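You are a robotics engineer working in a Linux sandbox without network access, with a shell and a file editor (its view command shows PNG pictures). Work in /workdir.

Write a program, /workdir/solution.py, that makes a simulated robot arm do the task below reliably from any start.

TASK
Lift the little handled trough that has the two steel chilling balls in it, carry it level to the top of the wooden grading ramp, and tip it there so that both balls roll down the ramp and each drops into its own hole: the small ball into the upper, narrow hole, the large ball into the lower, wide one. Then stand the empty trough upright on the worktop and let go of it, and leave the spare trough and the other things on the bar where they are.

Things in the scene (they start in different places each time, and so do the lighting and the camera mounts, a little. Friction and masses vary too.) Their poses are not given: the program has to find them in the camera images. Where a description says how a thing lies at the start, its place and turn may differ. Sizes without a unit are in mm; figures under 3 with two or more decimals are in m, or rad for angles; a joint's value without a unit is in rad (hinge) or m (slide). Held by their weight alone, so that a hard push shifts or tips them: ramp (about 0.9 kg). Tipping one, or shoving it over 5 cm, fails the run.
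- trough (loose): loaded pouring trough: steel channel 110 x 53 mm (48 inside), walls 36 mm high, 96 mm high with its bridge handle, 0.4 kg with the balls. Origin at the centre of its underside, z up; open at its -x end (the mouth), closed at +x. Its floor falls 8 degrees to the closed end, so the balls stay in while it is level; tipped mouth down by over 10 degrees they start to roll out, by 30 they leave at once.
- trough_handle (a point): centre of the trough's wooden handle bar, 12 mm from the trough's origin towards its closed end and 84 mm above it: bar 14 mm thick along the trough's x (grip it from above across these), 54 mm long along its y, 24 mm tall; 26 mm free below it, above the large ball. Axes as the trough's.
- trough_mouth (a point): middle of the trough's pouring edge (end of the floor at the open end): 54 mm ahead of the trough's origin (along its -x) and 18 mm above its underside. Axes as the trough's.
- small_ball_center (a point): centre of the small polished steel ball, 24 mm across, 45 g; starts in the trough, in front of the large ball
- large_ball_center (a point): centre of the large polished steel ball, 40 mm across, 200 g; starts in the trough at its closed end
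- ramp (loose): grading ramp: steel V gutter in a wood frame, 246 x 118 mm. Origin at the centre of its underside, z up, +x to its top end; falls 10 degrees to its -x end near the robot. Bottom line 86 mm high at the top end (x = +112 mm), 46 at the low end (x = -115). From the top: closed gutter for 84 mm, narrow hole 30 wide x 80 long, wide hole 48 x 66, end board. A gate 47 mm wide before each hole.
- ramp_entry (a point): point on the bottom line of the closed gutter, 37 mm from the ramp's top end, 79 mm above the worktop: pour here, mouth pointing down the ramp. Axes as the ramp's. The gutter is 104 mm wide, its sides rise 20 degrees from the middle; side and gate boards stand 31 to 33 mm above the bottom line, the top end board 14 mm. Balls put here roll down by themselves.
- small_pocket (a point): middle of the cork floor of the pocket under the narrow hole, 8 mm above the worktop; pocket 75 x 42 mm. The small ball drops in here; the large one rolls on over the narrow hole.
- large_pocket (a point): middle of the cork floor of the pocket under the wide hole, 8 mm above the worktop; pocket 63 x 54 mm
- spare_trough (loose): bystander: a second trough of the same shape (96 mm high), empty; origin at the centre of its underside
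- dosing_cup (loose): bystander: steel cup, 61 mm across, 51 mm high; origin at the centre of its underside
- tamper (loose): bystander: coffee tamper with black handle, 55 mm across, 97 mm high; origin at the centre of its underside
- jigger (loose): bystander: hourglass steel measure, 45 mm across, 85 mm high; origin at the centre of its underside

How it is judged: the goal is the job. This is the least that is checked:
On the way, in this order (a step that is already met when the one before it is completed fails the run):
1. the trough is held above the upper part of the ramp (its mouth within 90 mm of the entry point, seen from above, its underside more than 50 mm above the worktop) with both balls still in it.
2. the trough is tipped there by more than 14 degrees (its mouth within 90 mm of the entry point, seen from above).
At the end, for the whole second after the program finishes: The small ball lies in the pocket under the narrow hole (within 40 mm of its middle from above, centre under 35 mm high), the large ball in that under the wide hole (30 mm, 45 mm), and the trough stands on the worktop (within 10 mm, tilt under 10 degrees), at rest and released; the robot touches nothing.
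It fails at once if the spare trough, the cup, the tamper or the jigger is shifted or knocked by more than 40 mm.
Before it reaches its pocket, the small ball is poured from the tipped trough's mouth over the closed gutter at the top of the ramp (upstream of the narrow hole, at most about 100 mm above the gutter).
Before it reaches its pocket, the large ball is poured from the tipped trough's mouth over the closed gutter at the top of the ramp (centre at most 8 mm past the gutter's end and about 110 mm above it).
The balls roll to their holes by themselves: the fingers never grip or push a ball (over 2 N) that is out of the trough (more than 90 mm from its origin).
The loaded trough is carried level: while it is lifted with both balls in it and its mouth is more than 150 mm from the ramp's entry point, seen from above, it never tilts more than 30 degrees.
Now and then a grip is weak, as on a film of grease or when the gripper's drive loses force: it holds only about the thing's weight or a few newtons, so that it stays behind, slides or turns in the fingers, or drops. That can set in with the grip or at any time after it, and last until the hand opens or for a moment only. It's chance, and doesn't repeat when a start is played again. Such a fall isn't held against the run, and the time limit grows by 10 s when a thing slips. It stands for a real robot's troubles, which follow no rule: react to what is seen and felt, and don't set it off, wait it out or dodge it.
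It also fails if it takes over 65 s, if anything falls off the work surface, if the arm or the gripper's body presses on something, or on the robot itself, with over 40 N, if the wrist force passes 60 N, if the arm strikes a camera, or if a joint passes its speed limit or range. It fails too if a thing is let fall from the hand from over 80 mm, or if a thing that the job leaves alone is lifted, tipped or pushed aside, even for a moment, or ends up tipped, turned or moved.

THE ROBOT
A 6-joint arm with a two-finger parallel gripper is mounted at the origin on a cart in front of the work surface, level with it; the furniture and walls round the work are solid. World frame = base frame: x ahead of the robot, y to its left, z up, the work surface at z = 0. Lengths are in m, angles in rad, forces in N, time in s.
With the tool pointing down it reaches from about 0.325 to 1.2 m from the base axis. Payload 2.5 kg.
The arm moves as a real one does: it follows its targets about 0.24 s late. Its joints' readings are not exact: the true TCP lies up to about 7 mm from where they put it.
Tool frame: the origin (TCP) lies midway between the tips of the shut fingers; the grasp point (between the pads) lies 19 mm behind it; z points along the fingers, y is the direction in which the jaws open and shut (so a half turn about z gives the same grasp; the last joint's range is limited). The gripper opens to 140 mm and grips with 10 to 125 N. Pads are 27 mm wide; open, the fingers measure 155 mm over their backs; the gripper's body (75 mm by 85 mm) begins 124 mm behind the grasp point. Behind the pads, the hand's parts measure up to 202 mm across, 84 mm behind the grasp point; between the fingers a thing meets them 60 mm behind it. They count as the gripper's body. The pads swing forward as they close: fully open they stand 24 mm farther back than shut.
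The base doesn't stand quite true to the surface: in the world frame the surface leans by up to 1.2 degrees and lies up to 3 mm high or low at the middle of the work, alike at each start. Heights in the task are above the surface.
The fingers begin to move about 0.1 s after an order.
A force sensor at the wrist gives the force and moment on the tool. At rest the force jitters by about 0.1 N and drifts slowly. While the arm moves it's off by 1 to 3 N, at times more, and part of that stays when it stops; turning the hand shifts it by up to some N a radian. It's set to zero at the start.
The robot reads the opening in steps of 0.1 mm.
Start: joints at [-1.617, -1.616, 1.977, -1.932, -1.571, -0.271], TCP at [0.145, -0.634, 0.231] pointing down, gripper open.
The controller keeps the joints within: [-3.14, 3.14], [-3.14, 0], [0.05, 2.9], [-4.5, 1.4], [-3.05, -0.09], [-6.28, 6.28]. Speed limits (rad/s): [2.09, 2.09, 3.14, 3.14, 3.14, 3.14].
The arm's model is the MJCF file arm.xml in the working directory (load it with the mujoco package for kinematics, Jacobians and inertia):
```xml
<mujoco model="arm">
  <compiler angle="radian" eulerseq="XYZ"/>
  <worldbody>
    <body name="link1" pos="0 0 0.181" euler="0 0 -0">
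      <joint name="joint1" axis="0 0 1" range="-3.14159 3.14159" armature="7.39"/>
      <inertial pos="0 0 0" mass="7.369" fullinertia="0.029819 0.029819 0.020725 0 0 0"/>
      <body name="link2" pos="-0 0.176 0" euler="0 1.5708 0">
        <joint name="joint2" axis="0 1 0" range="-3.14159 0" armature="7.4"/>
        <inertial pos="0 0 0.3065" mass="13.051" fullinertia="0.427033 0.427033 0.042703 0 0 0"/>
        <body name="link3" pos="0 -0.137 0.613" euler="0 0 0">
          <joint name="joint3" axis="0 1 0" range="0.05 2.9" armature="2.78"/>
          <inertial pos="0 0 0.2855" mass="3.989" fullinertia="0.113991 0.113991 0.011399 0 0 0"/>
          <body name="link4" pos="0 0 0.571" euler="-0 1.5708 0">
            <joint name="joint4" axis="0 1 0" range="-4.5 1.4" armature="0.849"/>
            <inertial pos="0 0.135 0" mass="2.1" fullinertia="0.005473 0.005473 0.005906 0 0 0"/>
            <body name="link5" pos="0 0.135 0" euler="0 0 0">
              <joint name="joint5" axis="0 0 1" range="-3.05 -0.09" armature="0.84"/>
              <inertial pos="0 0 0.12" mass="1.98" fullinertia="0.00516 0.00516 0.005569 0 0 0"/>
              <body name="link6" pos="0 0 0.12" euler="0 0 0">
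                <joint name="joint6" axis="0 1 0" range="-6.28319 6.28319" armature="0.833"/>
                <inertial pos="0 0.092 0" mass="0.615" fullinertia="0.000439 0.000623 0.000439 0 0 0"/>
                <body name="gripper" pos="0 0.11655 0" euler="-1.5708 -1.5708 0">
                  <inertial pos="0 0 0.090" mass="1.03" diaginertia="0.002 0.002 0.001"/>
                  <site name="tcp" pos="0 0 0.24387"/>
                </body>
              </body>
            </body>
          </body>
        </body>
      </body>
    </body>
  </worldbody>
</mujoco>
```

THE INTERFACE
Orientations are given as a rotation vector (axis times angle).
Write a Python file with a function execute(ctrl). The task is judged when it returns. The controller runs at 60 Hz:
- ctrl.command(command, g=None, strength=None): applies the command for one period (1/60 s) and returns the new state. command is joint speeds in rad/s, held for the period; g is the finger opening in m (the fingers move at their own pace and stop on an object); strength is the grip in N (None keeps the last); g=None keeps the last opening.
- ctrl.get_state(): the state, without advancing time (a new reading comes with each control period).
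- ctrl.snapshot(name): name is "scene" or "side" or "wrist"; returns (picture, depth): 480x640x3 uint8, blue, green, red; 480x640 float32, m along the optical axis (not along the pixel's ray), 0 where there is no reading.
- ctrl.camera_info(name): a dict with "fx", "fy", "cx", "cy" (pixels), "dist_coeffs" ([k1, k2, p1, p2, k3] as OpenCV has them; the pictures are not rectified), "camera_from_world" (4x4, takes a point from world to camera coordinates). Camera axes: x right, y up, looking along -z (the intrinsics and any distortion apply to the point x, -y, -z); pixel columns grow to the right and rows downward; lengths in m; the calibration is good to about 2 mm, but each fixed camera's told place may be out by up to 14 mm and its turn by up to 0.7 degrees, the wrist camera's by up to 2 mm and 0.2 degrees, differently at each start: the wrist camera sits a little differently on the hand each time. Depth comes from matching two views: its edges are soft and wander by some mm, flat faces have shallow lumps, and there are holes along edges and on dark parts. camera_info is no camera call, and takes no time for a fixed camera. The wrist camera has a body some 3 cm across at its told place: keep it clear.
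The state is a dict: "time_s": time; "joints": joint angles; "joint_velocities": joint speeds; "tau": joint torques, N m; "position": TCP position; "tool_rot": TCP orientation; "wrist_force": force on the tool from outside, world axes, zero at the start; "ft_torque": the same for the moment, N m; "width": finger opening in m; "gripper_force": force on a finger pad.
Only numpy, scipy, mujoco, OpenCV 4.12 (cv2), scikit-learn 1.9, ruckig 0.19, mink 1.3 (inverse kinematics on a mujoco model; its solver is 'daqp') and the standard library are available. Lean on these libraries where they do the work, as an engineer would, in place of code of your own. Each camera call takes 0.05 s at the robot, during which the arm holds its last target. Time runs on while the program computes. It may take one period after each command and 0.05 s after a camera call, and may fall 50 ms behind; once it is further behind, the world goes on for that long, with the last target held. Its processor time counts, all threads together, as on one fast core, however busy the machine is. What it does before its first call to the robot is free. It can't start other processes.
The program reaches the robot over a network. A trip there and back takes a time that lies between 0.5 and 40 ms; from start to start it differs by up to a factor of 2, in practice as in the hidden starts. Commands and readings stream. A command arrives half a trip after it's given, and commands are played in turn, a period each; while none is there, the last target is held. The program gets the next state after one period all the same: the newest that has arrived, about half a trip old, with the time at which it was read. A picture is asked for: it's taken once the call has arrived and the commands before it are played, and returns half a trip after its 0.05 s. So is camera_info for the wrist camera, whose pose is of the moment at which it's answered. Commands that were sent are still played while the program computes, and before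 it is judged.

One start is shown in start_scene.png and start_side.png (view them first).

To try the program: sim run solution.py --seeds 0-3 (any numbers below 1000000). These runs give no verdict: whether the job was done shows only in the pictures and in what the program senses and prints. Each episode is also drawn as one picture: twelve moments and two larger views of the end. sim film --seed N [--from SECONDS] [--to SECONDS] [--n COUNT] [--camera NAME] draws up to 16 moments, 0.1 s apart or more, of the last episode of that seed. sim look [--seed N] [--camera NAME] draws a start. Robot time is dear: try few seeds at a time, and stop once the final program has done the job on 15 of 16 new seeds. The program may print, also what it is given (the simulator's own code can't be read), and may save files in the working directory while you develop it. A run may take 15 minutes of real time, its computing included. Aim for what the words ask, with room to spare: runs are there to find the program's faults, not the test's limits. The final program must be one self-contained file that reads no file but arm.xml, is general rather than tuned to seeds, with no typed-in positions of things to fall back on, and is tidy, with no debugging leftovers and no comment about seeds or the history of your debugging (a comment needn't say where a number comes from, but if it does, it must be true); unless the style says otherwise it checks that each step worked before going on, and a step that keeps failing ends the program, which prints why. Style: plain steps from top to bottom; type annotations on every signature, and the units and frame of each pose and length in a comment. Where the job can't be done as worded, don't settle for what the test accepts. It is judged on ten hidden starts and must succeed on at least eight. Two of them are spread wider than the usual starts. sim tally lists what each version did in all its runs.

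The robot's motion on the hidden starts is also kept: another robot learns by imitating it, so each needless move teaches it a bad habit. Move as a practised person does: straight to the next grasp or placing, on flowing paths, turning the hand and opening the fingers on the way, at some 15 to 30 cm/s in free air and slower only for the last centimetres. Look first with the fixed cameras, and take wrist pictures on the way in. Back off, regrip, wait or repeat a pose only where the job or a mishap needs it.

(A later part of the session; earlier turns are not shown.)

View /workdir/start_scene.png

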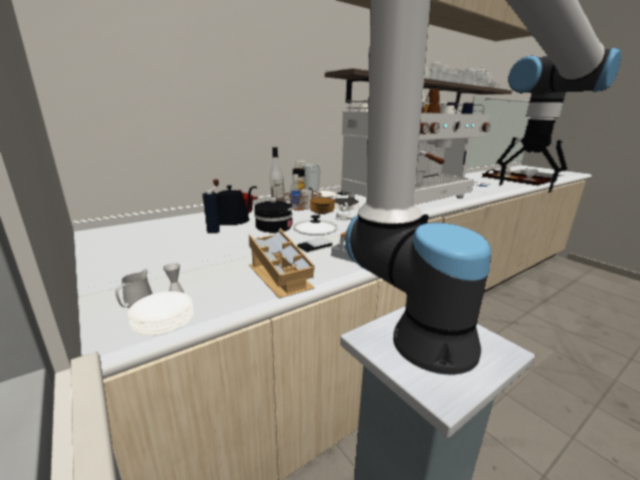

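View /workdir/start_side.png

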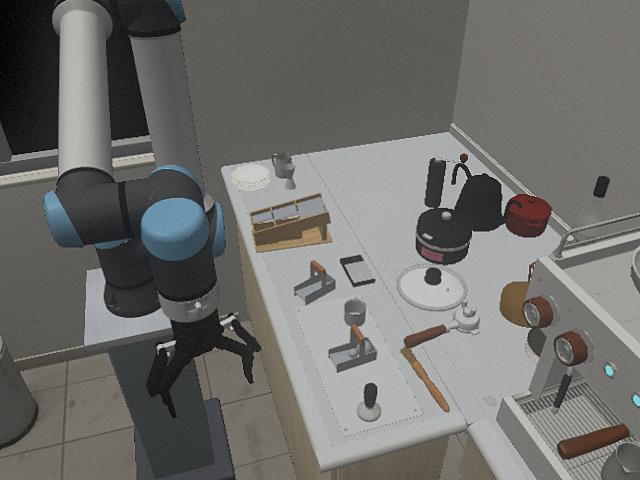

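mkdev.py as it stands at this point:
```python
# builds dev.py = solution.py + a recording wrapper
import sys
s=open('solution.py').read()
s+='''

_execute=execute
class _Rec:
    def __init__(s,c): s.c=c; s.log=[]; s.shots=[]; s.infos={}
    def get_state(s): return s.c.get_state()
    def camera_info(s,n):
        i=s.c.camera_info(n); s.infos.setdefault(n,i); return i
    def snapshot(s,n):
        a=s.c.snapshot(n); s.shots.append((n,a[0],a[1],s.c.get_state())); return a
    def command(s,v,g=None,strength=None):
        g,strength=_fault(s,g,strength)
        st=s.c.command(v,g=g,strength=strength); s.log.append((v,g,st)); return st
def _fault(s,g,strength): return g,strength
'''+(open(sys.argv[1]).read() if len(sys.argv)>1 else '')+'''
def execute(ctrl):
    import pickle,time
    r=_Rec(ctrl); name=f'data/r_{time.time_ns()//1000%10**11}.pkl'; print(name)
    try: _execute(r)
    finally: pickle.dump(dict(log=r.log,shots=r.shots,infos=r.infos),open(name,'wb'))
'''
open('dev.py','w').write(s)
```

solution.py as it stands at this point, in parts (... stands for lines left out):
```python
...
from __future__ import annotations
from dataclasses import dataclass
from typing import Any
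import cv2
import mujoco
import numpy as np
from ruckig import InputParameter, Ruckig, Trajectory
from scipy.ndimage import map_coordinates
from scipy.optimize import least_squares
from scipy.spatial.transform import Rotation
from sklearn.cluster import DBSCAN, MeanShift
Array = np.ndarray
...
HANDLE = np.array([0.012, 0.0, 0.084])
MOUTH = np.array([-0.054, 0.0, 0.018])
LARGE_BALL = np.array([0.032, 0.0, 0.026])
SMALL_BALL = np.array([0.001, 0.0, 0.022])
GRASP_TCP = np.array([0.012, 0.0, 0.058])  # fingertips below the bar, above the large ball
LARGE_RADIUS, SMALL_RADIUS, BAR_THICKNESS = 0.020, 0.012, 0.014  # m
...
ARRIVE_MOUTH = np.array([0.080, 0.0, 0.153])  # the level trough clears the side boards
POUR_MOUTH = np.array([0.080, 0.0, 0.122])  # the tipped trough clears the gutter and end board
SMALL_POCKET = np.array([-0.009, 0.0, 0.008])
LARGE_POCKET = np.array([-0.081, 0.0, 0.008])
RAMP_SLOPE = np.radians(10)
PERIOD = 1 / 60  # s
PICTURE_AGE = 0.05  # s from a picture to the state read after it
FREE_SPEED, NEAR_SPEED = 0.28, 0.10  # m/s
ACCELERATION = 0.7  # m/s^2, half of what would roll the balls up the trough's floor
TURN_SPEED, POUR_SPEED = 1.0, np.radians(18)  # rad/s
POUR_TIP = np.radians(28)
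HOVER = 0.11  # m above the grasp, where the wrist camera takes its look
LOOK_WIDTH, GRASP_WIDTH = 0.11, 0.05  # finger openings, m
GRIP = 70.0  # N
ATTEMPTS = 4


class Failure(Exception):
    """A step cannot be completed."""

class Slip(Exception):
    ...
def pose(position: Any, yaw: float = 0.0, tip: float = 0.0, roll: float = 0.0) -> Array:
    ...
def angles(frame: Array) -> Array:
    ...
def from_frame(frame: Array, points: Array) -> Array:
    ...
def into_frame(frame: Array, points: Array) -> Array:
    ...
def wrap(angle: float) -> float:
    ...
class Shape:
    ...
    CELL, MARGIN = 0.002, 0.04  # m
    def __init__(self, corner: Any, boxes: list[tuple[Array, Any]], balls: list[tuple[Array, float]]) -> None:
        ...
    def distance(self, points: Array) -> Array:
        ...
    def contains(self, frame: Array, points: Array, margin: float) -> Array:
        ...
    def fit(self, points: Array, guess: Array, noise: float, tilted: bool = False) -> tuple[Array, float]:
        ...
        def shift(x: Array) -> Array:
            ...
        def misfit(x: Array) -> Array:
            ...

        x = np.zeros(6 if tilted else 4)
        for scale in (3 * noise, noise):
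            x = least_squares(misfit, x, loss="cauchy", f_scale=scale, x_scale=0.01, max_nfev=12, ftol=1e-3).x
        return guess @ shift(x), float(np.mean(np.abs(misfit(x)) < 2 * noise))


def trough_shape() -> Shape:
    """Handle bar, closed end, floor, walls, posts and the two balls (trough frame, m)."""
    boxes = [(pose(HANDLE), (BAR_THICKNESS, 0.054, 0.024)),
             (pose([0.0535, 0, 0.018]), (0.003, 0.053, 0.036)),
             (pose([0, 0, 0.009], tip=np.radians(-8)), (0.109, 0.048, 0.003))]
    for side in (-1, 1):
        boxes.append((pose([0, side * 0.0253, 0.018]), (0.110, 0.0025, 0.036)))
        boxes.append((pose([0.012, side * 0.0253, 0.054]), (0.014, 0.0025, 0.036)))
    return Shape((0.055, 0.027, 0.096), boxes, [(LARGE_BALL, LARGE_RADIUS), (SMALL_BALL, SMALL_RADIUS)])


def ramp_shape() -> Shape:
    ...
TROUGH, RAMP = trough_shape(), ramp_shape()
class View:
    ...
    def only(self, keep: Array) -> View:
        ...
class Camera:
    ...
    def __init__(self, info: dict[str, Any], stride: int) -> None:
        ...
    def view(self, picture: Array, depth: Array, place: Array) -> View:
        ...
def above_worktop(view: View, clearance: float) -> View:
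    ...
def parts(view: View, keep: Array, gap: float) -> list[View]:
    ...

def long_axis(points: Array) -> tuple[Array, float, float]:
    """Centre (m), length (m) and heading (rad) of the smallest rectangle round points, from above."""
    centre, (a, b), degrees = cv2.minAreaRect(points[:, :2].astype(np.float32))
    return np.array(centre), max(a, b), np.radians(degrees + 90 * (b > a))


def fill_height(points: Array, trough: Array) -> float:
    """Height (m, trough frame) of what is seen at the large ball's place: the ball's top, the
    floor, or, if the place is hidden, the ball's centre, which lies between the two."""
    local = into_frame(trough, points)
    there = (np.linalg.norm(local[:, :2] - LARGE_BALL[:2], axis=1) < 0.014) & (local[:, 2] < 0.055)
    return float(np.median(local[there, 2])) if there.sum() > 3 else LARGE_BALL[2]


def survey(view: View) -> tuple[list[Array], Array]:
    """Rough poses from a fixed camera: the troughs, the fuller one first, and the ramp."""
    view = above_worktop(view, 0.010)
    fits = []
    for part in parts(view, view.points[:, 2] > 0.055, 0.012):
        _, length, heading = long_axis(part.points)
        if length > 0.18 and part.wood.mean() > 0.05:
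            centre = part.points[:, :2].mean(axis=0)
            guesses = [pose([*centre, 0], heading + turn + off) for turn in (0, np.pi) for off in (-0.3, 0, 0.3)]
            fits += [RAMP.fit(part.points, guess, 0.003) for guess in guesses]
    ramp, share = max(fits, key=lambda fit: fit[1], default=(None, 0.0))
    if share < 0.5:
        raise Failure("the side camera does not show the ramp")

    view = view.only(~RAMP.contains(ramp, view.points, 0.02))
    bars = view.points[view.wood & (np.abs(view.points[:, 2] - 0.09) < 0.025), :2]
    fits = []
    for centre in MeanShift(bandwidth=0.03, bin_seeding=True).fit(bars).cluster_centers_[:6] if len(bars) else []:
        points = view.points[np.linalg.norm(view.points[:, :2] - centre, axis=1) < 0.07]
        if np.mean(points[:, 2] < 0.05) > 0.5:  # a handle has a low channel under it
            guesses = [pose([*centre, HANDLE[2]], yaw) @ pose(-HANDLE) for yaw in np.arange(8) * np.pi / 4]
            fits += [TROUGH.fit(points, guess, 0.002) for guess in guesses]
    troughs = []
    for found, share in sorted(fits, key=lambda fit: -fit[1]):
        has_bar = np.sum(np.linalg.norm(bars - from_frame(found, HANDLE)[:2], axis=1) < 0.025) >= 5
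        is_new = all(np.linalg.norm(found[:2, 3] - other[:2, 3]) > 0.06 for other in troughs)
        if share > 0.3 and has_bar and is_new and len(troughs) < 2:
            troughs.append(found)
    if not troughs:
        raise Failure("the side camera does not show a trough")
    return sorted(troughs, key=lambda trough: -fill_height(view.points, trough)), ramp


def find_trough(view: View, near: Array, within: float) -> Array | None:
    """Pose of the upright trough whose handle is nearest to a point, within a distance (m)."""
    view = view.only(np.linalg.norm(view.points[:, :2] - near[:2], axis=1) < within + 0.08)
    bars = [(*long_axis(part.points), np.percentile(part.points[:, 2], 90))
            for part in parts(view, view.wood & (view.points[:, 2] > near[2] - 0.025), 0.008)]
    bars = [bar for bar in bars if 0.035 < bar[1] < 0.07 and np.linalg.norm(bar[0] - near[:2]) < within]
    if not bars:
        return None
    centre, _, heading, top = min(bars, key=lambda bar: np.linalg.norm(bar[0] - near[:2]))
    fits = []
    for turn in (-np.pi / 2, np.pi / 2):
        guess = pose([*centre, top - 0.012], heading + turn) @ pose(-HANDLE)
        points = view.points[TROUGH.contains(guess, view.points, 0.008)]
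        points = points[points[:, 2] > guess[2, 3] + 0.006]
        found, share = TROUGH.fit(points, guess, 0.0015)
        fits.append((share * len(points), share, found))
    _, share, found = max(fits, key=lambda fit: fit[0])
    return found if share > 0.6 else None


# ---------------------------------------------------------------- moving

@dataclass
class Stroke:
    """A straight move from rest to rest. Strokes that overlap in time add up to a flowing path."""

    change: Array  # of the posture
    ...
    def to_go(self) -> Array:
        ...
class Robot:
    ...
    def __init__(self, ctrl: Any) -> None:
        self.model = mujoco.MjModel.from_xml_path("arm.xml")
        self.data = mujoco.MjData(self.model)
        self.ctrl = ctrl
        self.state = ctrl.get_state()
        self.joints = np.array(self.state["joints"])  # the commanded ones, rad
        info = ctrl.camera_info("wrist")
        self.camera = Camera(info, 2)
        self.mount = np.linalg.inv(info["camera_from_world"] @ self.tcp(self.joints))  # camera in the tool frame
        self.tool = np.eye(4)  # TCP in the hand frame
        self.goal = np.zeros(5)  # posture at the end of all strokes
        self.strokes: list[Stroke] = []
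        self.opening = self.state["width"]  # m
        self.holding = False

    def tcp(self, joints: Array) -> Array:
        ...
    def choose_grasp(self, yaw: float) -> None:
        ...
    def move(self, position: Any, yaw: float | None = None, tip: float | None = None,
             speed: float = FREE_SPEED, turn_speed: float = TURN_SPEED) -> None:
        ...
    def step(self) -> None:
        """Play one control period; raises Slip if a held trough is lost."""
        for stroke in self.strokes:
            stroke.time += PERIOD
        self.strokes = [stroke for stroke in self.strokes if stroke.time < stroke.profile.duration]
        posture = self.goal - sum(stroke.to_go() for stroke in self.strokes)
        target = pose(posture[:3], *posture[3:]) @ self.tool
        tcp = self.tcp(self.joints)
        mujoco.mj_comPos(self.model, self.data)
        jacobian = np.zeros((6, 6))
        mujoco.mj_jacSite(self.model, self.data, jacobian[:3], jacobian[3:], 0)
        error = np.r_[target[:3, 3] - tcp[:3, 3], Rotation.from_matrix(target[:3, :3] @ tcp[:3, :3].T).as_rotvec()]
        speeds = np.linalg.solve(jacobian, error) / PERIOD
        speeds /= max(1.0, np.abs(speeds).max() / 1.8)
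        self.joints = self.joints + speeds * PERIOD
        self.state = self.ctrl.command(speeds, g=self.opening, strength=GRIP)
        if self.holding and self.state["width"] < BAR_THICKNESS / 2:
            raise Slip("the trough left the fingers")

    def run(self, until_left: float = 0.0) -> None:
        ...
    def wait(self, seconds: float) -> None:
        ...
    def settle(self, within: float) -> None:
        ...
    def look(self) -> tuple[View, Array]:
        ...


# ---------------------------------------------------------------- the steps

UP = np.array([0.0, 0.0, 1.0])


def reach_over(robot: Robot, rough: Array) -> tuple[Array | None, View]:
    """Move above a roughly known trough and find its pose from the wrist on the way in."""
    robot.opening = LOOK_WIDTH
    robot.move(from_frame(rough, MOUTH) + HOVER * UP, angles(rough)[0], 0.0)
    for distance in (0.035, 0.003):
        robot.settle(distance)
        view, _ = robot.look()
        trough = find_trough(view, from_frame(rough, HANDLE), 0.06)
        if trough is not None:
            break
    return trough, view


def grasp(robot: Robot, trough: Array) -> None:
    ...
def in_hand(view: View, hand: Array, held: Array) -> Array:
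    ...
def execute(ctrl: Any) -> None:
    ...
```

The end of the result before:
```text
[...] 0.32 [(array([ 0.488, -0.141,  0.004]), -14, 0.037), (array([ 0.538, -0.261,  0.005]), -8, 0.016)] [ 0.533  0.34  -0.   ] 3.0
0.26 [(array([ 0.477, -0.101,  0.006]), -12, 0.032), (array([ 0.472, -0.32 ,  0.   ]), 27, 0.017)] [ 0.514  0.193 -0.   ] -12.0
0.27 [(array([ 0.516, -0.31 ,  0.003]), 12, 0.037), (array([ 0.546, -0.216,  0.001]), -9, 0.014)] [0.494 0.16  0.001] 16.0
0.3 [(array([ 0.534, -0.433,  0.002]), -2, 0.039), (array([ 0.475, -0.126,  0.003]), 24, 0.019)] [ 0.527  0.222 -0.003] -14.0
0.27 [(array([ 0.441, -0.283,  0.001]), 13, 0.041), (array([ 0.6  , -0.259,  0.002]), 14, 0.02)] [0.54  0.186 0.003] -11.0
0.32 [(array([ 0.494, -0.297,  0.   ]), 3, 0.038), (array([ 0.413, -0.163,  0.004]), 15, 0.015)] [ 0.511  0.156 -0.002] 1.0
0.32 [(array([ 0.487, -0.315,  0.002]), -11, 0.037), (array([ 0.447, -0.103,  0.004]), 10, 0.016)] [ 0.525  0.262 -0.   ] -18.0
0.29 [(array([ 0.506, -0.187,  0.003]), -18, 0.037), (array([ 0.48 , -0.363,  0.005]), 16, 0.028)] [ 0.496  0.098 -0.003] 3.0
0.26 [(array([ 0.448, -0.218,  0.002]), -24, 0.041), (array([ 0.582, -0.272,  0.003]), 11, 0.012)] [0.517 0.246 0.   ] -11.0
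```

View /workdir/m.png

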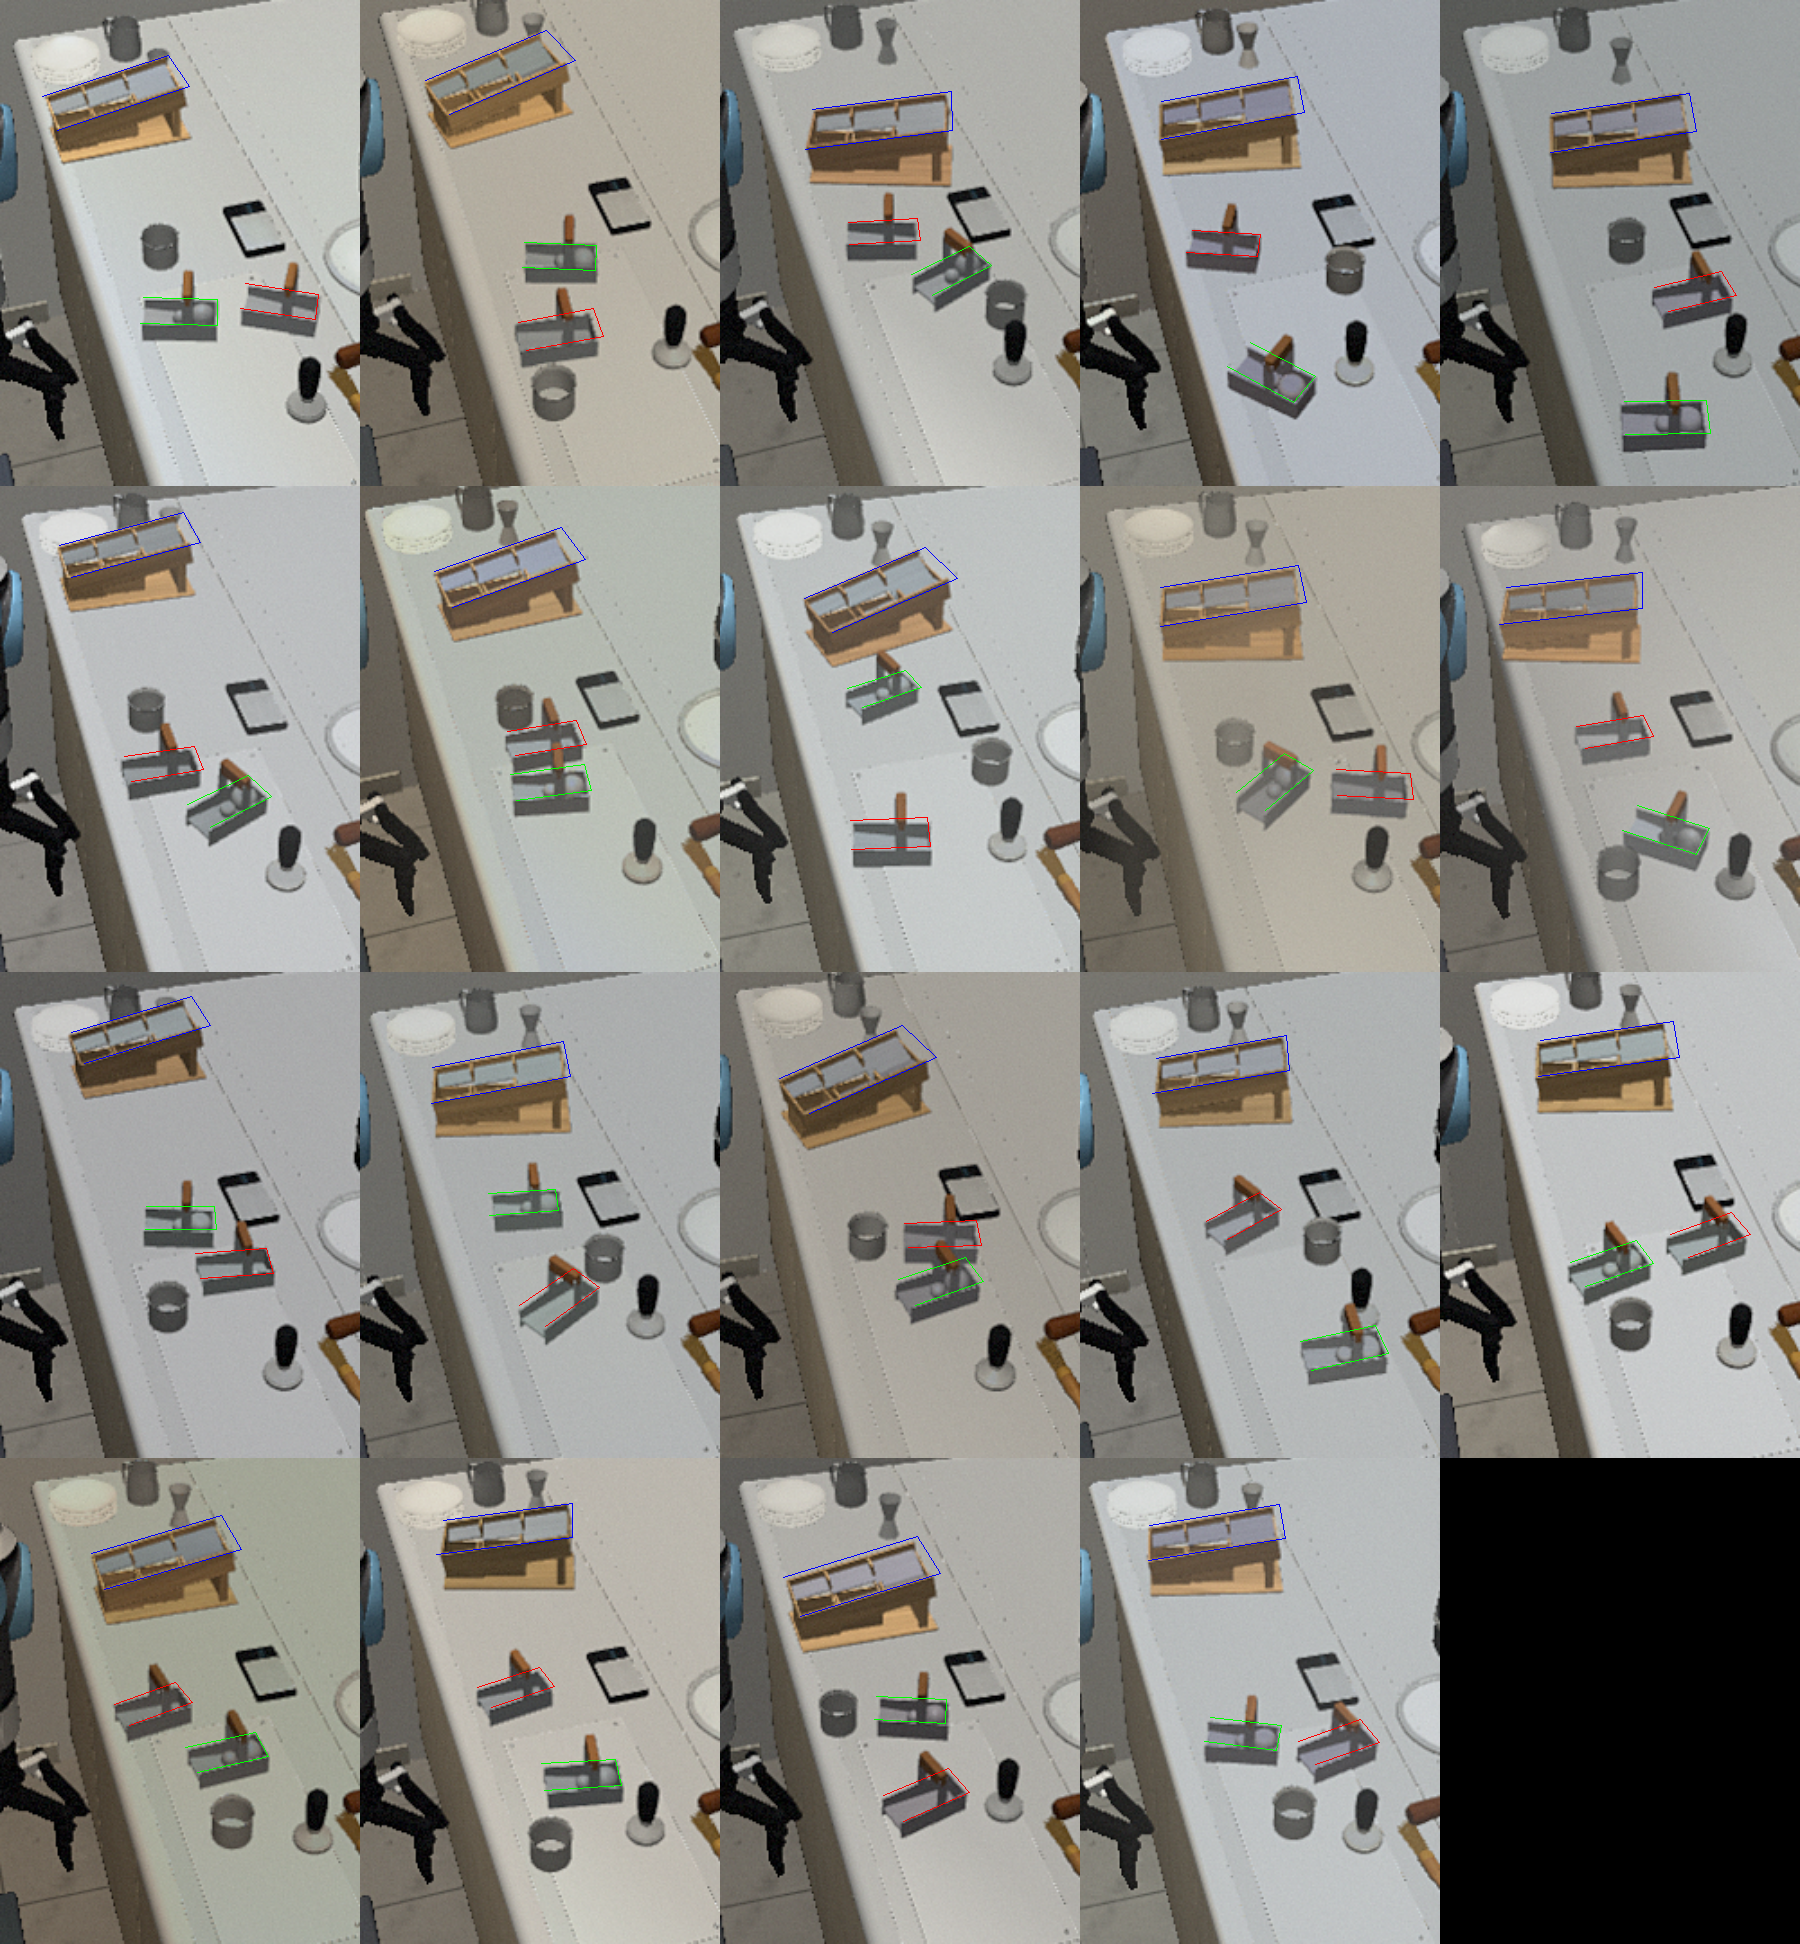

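```bash
cd /workdir; python - <<'E'
s=open('solution.py').read()
a=s.index('def fill_height(');b=s.index('def survey(')
s=s[:a]+'''def ball_sign(points: Array, trough: Array) -> float:
    """How far (m) what is seen at the large ball's place stands above the ball's centre: positive
    for the ball, negative for the bare floor, zero if the place is hidden."""
    local = into_frame(trough, points) - LARGE_BALL
    there = (np.linalg.norm(local[:, :2], axis=1) < 0.014) & (local[:, 2] < 0.03)
    return float(np.median(local[there, 2])) if there.sum() > 3 else 0.0


def in_pocket(view: View, ramp: Array, pocket: Array, radius: float) -> bool:
    """Whether steel is seen in a pocket (ramp frame, m) at the height of a ball of this radius."""
    local = into_frame(ramp, view.points[~view.wood]) - pocket
    return np.sum((np.abs(local[:, 0]) < 0.036) & (np.abs(local[:, 1]) < 0.02)
                  & (local[:, 2] > radius) & (local[:, 2] < 2 * radius + 0.003)) >= 10


'''+s[b:]
s=s.replace("-fill_height(view.points, trough)","-ball_sign(view.points, trough)")
a=s.index('def find_trough(');b=s.index('# ---------------------------------------------------------------- moving')
s=s[:a]+'''def find_trough(view: View, near: Array, within: float) -> Array | None:
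    """Pose of the trough, standing or leaning, whose handle is nearest to a point and within a
    distance (m) of it, seen from above."""
    view = view.only(np.linalg.norm(view.points[:, :2] - near[:2], axis=1) < within + 0.08)
    bars = []
    for part in parts(view, view.wood & (view.points[:, 2] > 0.06), 0.006):
        top = np.percentile(part.points[:, 2], 90)
        centre, length, heading = long_axis(part.points[part.points[:, 2] > top - 0.018])
        if 0.035 < length < 0.075 and np.linalg.norm(centre - near[:2]) < within:
            bars.append((np.r_[centre, top - 0.012], heading))
    for centre, heading in sorted(bars, key=lambda bar: np.linalg.norm(bar[0][:2] - near[:2])):
        points = view.points[(np.linalg.norm(view.points[:, :2] - centre[:2], axis=1) < 0.07)
                             & (view.points[:, 2] > centre[2] - 0.078)]
        guesses = [pose(centre, heading + turn) @ pose(-HANDLE) for turn in (-np.pi / 2, np.pi / 2)]
        found, _ = max((TROUGH.fit(points, guess, 0.0015) for guess in guesses), key=lambda fit: fit[1])
        found, share = TROUGH.refit(points, found)
        if share > 0.7:
            return found
    return None


'''+s[b:]
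s=s.replace('''

def trough_shape()''','''
    def refit(self, points: Array, guess: Array) -> tuple[Array, float]:
        """The same, free to tilt, on those of the wrist camera's points that lie round the guess."""
        inside = self.contains(guess, points, 0.008) & (into_frame(guess, points)[:, 2] > 0.006)
        return self.fit(points[inside], guess, 0.0015, tilted=True)


def trough_shape()''')
s=s.replace('''        self.holding = False

    def tcp''','''        self.held: Array | None = None  # pose of the held trough in the hand frame

    def tcp''')
s=s.replace('''        if self.holding and self.state["width"] < BAR_THICKNESS / 2:
            raise Slip("the trough left the fingers")
''','''        if self.held is not None and self.state["width"] < BAR_THICKNESS / 2:
            self.held = None
            raise Slip("the trough left the fingers")

    def posture(self) -> Array:
        """The posture that is commanded now."""
        return self.goal - sum(stroke.to_go() for stroke in self.strokes)

    def halt(self) -> None:
        """Give up the strokes; the arm runs out to the posture commanded last."""
        self.goal, self.strokes = self.posture(), []
''').replace('''        posture = self.goal - sum(stroke.to_go() for stroke in self.strokes)
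''','''        posture = self.posture()
''')
s=s.replace("GRIP = 70.0","GRIP = 50.0")
a=s.index('def reach_over(')
s=s[:a]+'''def reach_loaded_trough(robot: Robot, troughs: list[Array]) -> tuple[Array, Array]:
    """Move above the trough with the balls, looking on the way in. Gives its pose and its rough one."""
    robot.choose_grasp(angles(troughs[0])[0])
    robot.opening = LOOK_WIDTH
    for rough in troughs:
        robot.move(from_frame(rough, MOUTH) + HOVER * UP, angles(rough)[0], 0.0)
        for distance in (0.05, 0.01, 0.002):
            robot.settle(distance)
            view, _ = robot.look()
            trough = find_trough(view, from_frame(rough, HANDLE), 0.06)
            sign = 0.0 if trough is None else ball_sign(view.points, trough)
            dbg("reach", distance, sign, rough, trough)
            if sign > 0:
                return trough, rough
            if sign < 0:
                break
    raise Failure("no trough with the balls in it is seen")


def grasp(robot: Robot, trough: Array) -> None:
    """Come down on the handle from above and close the fingers on it."""
    mouth = from_frame(trough, MOUTH)
    robot.opening = GRASP_WIDTH
    robot.move(mouth + trough[:3, 2] * (robot.goal[2] - mouth[2]), *angles(trough)[:2])
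    robot.run(0.55)
    robot.move(mouth, speed=0.16)
    robot.settle(0.006)
    robot.opening = 0.0
    for _ in range(round(1.0 / PERIOD)):
        robot.step()
        if robot.state["gripper_force"] > GRIP / 2:
            break
    else:
        raise Slip("the grip does not build up")
    if abs(robot.state["width"] - BAR_THICKNESS) > 0.005:
        raise Slip("the fingers did not close on the handle")
    robot.held = pose(-MOUTH)
    check_hold(robot)


def check_hold(robot: Robot) -> tuple[View, Array]:
    """Look how the trough sits in the fingers. Gives the view and the trough's pose."""
    view, hand = robot.look()
    trough, share = TROUGH.refit(view.points, hand @ robot.held)
    robot.held = np.linalg.inv(hand) @ trough
    dbg("held", robot.state["time_s"], share, robot.held @ pose(MOUTH))
    return view, trough


def carry_to_ramp(robot: Robot, ramp: Array) -> Array:
    """Lift the trough and carry it level over the top of the ramp. Gives the ramp's measured pose."""
    arrive = from_frame(ramp, ARRIVE_MOUTH)
    robot.move(np.r_[robot.goal[:2], arrive[2]], tip=0.0)
    robot.run(0.45)
    robot.move(arrive, angles(ramp)[0])
    robot.wait(0.2)
    check_hold(robot)
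    for distance in (0.045, 0.003):
        robot.settle(distance)
        view, trough = check_hold(robot)
        points = view.points[RAMP.contains(ramp, view.points, 0.03) & (view.points[:, 2] > ramp[2, 3] + 0.012)
                             & ~TROUGH.contains(trough, view.points, 0.008)]
        found, share = RAMP.fit(points, ramp, 0.0015)
        dbg("ramp", len(points), share, ramp, found)
        if share > 0.75:
            return found
    raise Failure("the wrist camera does not find the ramp")


def pour(robot: Robot, ramp: Array) -> bool:
    """Tip the trough over the closed gutter and right it again. Tells whether both balls got home."""
    robot.move(from_frame(ramp, ARRIVE_MOUTH), angles(ramp)[0])
    robot.move(robot.goal[:3], tip=POUR_TIP, turn_speed=POUR_SPEED)
    robot.wait(0.25)
    robot.move(from_frame(ramp, POUR_MOUTH), speed=0.05)
    robot.run()
    robot.wait(0.25)
    view, trough = check_hold(robot)
    robot.move(from_frame(ramp, ARRIVE_MOUTH), tip=0.0, turn_speed=0.7)
    robot.run(0.2)
    view, trough = check_hold(robot)
    ok = in_pocket(view, ramp, SMALL_POCKET, SMALL_RADIUS), in_pocket(view, ramp, LARGE_POCKET, LARGE_RADIUS)
    dbg("pockets", *ok)
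    return all(ok)


def set_down(robot: Robot, home: Array) -> None:
    robot.move(np.r_[home[:2], robot.goal[2]], home[3])
    robot.run(0.5)
    check_hold(robot)
    robot.move(home[:3] + 0.015 * UP)
    robot.run(0.25)
    robot.move(home[:3], speed=0.05)
    robot.settle(0.002)
    robot.held = None
    robot.opening = GRASP_WIDTH
    robot.wait(0.25)
    robot.move(home[:3] + 0.08 * UP)
    robot.settle(0.01)
    view, _ = robot.look()
    dbg("end", find_trough(view, robot.state["position"], 0.05))


def dbg(*a):
    print(*[(f"[{(x[:3,3]*1000).round(1)} {np.degrees(angles(x)).round(1)}]" if getattr(x, "shape", 0) == (4, 4) else round(x, 3) if isinstance(x, float) else x) for x in a])


def execute(ctrl: Any) -> None:
    robot = Robot(ctrl)
    info = ctrl.camera_info("side")
    view = Camera(info, 1).view(*ctrl.snapshot("side"), np.linalg.inv(info["camera_from_world"]))
    troughs, ramp = survey(view)
    trough, rough = reach_loaded_trough(robot, troughs)
    ramp[:3, 3] += trough[:3, 3] - rough[:3, 3]
    try:
        grasp(robot, trough)
        home = robot.goal.copy()
        ramp = carry_to_ramp(robot, ramp)
        pour(robot, ramp)
        set_down(robot, home)
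    except Slip as why:
        print("SLIP", why, robot.state["time_s"])
        robot.halt()
        robot.opening = LOOK_WIDTH
        robot.wait(0.6)
        robot.look()
'''
open('solution.py','w').write(s)
E
python mkdev.py; sim run dev.py --seeds 1-8
```

```text
seed 1: ran (15.54 s, 0.31 s of it while the program computed)
  peaks (forces smoothed over 0.04 s; joint_speed as a share of its limit): {'wrist_N': 10.71, 'joint_speed': 0.3}
  printed:
    data/r_25974811868.pkl
    reach 0.05 0.018 [[ 496.2 -222.8    4.8] [-19.9  -0.    0. ]] [[ 497.2 -218.8   -2.8] [-16.8   0.   -0.3]]
    held 4.267 0.985 [[-0.1 -1.3  2. ] [ 0.1 -0.4 -0.8]]
    held 5.067 0.988 [[ 0.7 -1.4  2.2] [ 0.3 -0.7 -0.7]]
    held 6.9 0.987 [[ 0.2 -1.1  2.1] [ 0.  -0.7 -0.6]]
    ramp 3737 0.875 [[513.1 211.3  -6.7] [ 9.8 -0.   0. ]] [[512.7 213.1  -1.5] [ 9.9 -0.   0. ]]
    held 9.0 0.985 [[ 1.4 -1.   1.4] [ 0.1  0.1 -0.5]]
    held 9.925 0.986 [[ 1.7 -1.1  1.4] [ 0.1 -0.1 -0.6]]
    pockets True False
    held 11.625 0.988 [[ 1.8 -1.2  1.2] [ 0.3  0.3 -0.5]]
    end [[ 497.  -220.6   -1.5] [-16.7   0.3  -0.2]]
seed 2: ran (15.82 s, 0.3 s of it while the program computed)
  peaks (forces smoothed over 0.04 s; joint_speed as a share of its limit): {'wrist_N': 15.76, 'joint_speed': 0.3}
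  printed:
    data/r_25974722208.pkl
    reach 0.05 0.017 [[ 462.1 -265.5    3.8] [-18.  -0.   0.]] [[ 451.8 -279.    -3.3] [-20.   -0.4  -0.7]]
    held 4.058 0.98 [[-0.1 -0.8  0.7] [ 0.1 -0.1 -0.7]]
    held 4.858 0.98 [[-0.  -1.   0.9] [ 0.3 -0.3 -0.8]]
    held 6.942 0.985 [[-0.2 -0.9  0.8] [ 0.1 -0.3 -0.8]]
    ramp 3433 0.862 [[476.  233.1  -7.4] [ 2.8 -0.   0. ]] [[485.  237.8  -3. ] [ 0.3 -0.   0. ]]
    held 9.042 0.993 [[ 0.3 -0.9  0.5] [ 0.1  0.  -0.6]]
    held 9.958 0.987 [[ 0.2 -0.7  0.5] [ 0.1  0.1 -0.8]]
    pockets True False
    held 11.917 0.981 [[ 0.3 -0.5  0.5] [-0.2  0.1 -0.6]]
    end [[ 449.6 -279.7   -2.3] [-19.4   0.2  -0.5]]
seed 3: stopped at 12.14 s: the force at the wrist passed 60 N (12.14 s, 0.26 s of it while the program computed)
  peaks (forces smoothed over 0.04 s; joint_speed as a share of its limit): {'wrist_N': 61.63, 'joint_speed': 0.28}
  printed:
    data/r_25974704655.pkl
    reach 0.05 0.017 [[ 505.8 -186.8    3.4] [-17.9  -0.    0. ]] [[ 501.6 -190.3   -4.6] [-19.6   1.   -0.5]]
    held 4.4 0.99 [[-1.  -0.8  0.7] [ 1.1  0.3 -0.5]]
    held 5.2 0.99 [[-0.3 -0.6  0.5] [ 0.9  0.5 -0.6]]
    held 6.483 0.984 [[ 0.1 -0.   0.7] [ 0.4  0.2 -0.6]]
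    ramp 4008 0.87 [[491.3  94.3 -10.5] [ 3.3 -0.   0. ]] [[491.2  97.3  -4.6] [ 1.2 -0.   0. ]]
    held 8.583 0.987 [[ 0.3 -0.1  0.3] [ 0.2  0.6 -0.5]]
    held 9.508 0.99 [[0.8 0.  0.1] [ 0.1  0.7 -0.7]]
    pockets True False
    held 10.658 0.988 [[ 0.6  0.1 -0.1] [ 0.2  1.  -0.5]]
seed 4: ran (15.62 s, 0.33 s of it while the program computed)
  peaks (forces smoothed over 0.04 s; joint_speed as a share of its limit): {'wrist_N': 19.68, 'joint_speed': 0.29}
  printed:
    data/r_25974599213.pkl
    reach 0.05 0.018 [[ 447.7 -217.8    2.2] [-23.8  -0.    0. ]] [[ 452.8 -222.8   -4.7] [-19.4   0.1  -1. ]]
    held 4.192 0.977 [[ 0.  -1.1  0.3] [ 0.2  0.1 -0.7]]
    held 5.008 0.983 [[ 0.2 -1.1  0.5] [ 0.3 -0.1 -0.7]]
    held 6.908 0.981 [[ 0.2 -0.9  0.6] [ 0.2 -0.2 -0.7]]
    ramp 3361 0.859 [[521.7 241.1  -6.6] [-11.2  -0.    0. ]] [[531.2 241.   -3.7] [-11.3  -0.    0. ]]
    held 9.008 0.986 [[ 0.1 -1.1  0.4] [ 0.3 -0.1 -0.8]]
    held 9.933 0.982 [[ 0.5 -1.3  0.4] [ 0.3 -0.  -0.8]]
    pockets True True
    held 11.717 0.986 [[ 0.5 -1.2  0.1] [ 0.3  0.2 -0.4]]
    end [[ 453.2 -225.    -3.5] [-19.5   0.5  -0.7]]
seed 5: ran (15.58 s, 0.3 s of it while the program computed)
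  peaks (forces smoothed over 0.04 s; joint_speed as a share of its limit): {'wrist_N': 44.7, 'joint_speed': 0.35}
  printed:
    data/r_26001228082.pkl
    reach 0.05 0.018 [[ 418.4 -397.    -0.7] [-50.3  -0.    0. ]] [[ 419.1 -410.2   -5.6] [-48.5   0.6  -0. ]]
    held 3.675 0.987 [[-0.7 -2.7  0.6] [ 1.3 -0.1 -0.4]]
    held 4.508 0.982 [[-0.4 -2.4  0.2] [ 1.1  0.2 -0.3]]
    held 6.642 0.982 [[-0.4 -2.3  0.2] [ 1.1  0.1 -0.4]]
    ramp 3443 0.88 [[497.7 143.9  -3.7] [-10.5  -0.    0. ]] [[500.4 145.2  -5. ] [-11.6  -0.    0. ]]
    held 8.742 0.982 [[-0.2 -2.3 -0. ] [ 0.8  0.4 -0.7]]
    held 9.658 0.977 [[ 0.3 -1.1  0. ] [-0.1  0.3 -0.1]]
    pockets True True
    held 11.667 0.982 [[ 0.5 -0.7 -0.1] [-0.4  0.5 -0.5]]
    end [[ 416.8 -411.7   -4.1] [-48.4   0.2  -0.7]]
seed 6: ran (15.82 s, 0.27 s of it while the program computed)
  peaks (forces smoothed over 0.04 s; joint_speed as a share of its limit): {'wrist_N': 17.82, 'joint_speed': 0.3}
  printed:
    data/r_26005632032.pkl
    reach 0.05 0.017 [[ 4.581e+02 -4.882e+02 -1.000e-01] [-14.3  -0.    0. ]] [[ 437.5 -503.    -0. ] [-13.   -0.   -0.7]]
    held 3.508 0.987 [[-0.2  0.8 -0.6] [ 0.2 -0.1 -0.4]]
    held 4.325 0.993 [[ 0.3  0.6 -0.8] [ 0.4 -0.1 -0.6]]
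    held 6.675 0.988 [[ 0.1  0.8 -0.7] [-0.2 -0.2 -1. ]]
    ramp 3340 0.861 [[538.6  79.7  -0.8] [-13.4  -0.    0. ]] [[550.4  81.    1.6] [-12.5  -0.    0. ]]
    held 8.783 0.982 [[ 0.3  1.  -0.5] [-0.2 -0.3 -0.7]]
    held 9.7 0.994 [[ 0.1  1.  -0.6] [-0.1 -0.2 -0.6]]
    pockets True False
    held 11.95 0.982 [[ 0.5  0.7 -0.9] [ 0.2  0.  -0.6]]
    end [[ 4.378e+02 -5.033e+02  4.000e-01] [-12.9   0.4  -0.7]]
seed 7: ran (16.82 s, 0.32 s of it while the program computed)
  peaks (forces smoothed over 0.04 s; joint_speed as a share of its limit): {'wrist_N': 14.67, 'joint_speed': 0.3}
  printed:
    data/r_26006113002.pkl
    reach 0.05 0.018 [[ 504.1 -318.1   -1.3] [20.6 -0.   0. ]] [[ 507.7 -335.2   -2.4] [22.8 -0.  -0.8]]
    held 3.942 0.982 [[ 0.2 -0.4 -0.3] [ 0.5  0.4 -0.5]]
    held 4.775 0.995 [[ 0.9 -0.4  0.1] [ 0.6 -0.1 -0.5]]
    held 7.375 0.99 [[ 0.4 -0.2 -0.1] [ 0.1  0.1 -0.7]]
    ramp 2991 0.856 [[498.1 303.6  -0.5] [ 1.4 -0.   0. ]] [[505.7 311.2  -2.9] [-0. -0.  0.]]
    held 9.475 0.988 [[ 1.1 -0.2 -0.1] [ 0.2  0.1 -0.5]]
    held 10.4 0.987 [[ 0.7  0.  -0.2] [-0.   0.2 -0.6]]
    pockets True True
    held 12.917 0.99 [[ 0.9 -0.1 -0.1] [-0.1  0.1 -0.6]]
    end [[ 507.8 -335.8   -1.2] [23.3  0.3 -0.7]]
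seed 8: ran (15.74 s, 0.33 s of it while the program computed)
  peaks (forces smoothed over 0.04 s; joint_speed as a share of its limit): {'wrist_N': 12.75, 'joint_speed': 0.31}
  printed:
    data/r_26008702899.pkl
    reach 0.05 0.018 [[ 477.4 -298.7   -0.5] [-6.8 -0.   0. ]] [[ 474.8 -291.4   -1.3] [-12.5  -0.   -1. ]]
    held 3.975 0.981 [[0.2 0.8 0.6] [-0.1 -0.4 -0.6]]
    held 4.808 0.986 [[0.3 0.7 1. ] [-0.2 -0.7 -0.9]]
    held 6.875 0.983 [[0.4 1.2 0.9] [-1.9 -0.6 -1.5]]
    ramp 3243 0.867 [[545.4 192.6   1.5] [ 3.2 -0.   0. ]] [[ 5.483e+02  1.958e+02 -5.000e-01] [ 1.8 -0.   0. ]]
    held 8.983 0.987 [[0.7 0.7 0.7] [-0.1 -0.5 -0.8]]
    held 9.9 0.987 [[0.4 0.6 0.3] [-0.2 -0.1 -0.7]]
    pockets True True
    held 11.833 0.981 [[0.7 0.5 0.5] [-0.1 -0.4 -1.1]]
    end [[ 474.3 -291.6   -0.5] [-12.1  -0.4  -1.2]]
seed 1 drawn, picture: /workdir/pics/film_29_1.png
seed 2 drawn, picture: /workdir/pics/film_29_2.png
seed 3 drawn, picture: /workdir/pics/film_29_3.png
seed 4 drawn, picture: /workdir/pics/film_29_4.png
seed 5 drawn, picture: /workdir/pics/film_29_5.png
seed 6 drawn, picture: /workdir/pics/film_29_6.png
seed 7 drawn, picture: /workdir/pics/film_29_7.png
seed 8 drawn, picture: /workdir/pics/film_29_8.png
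8 run
```

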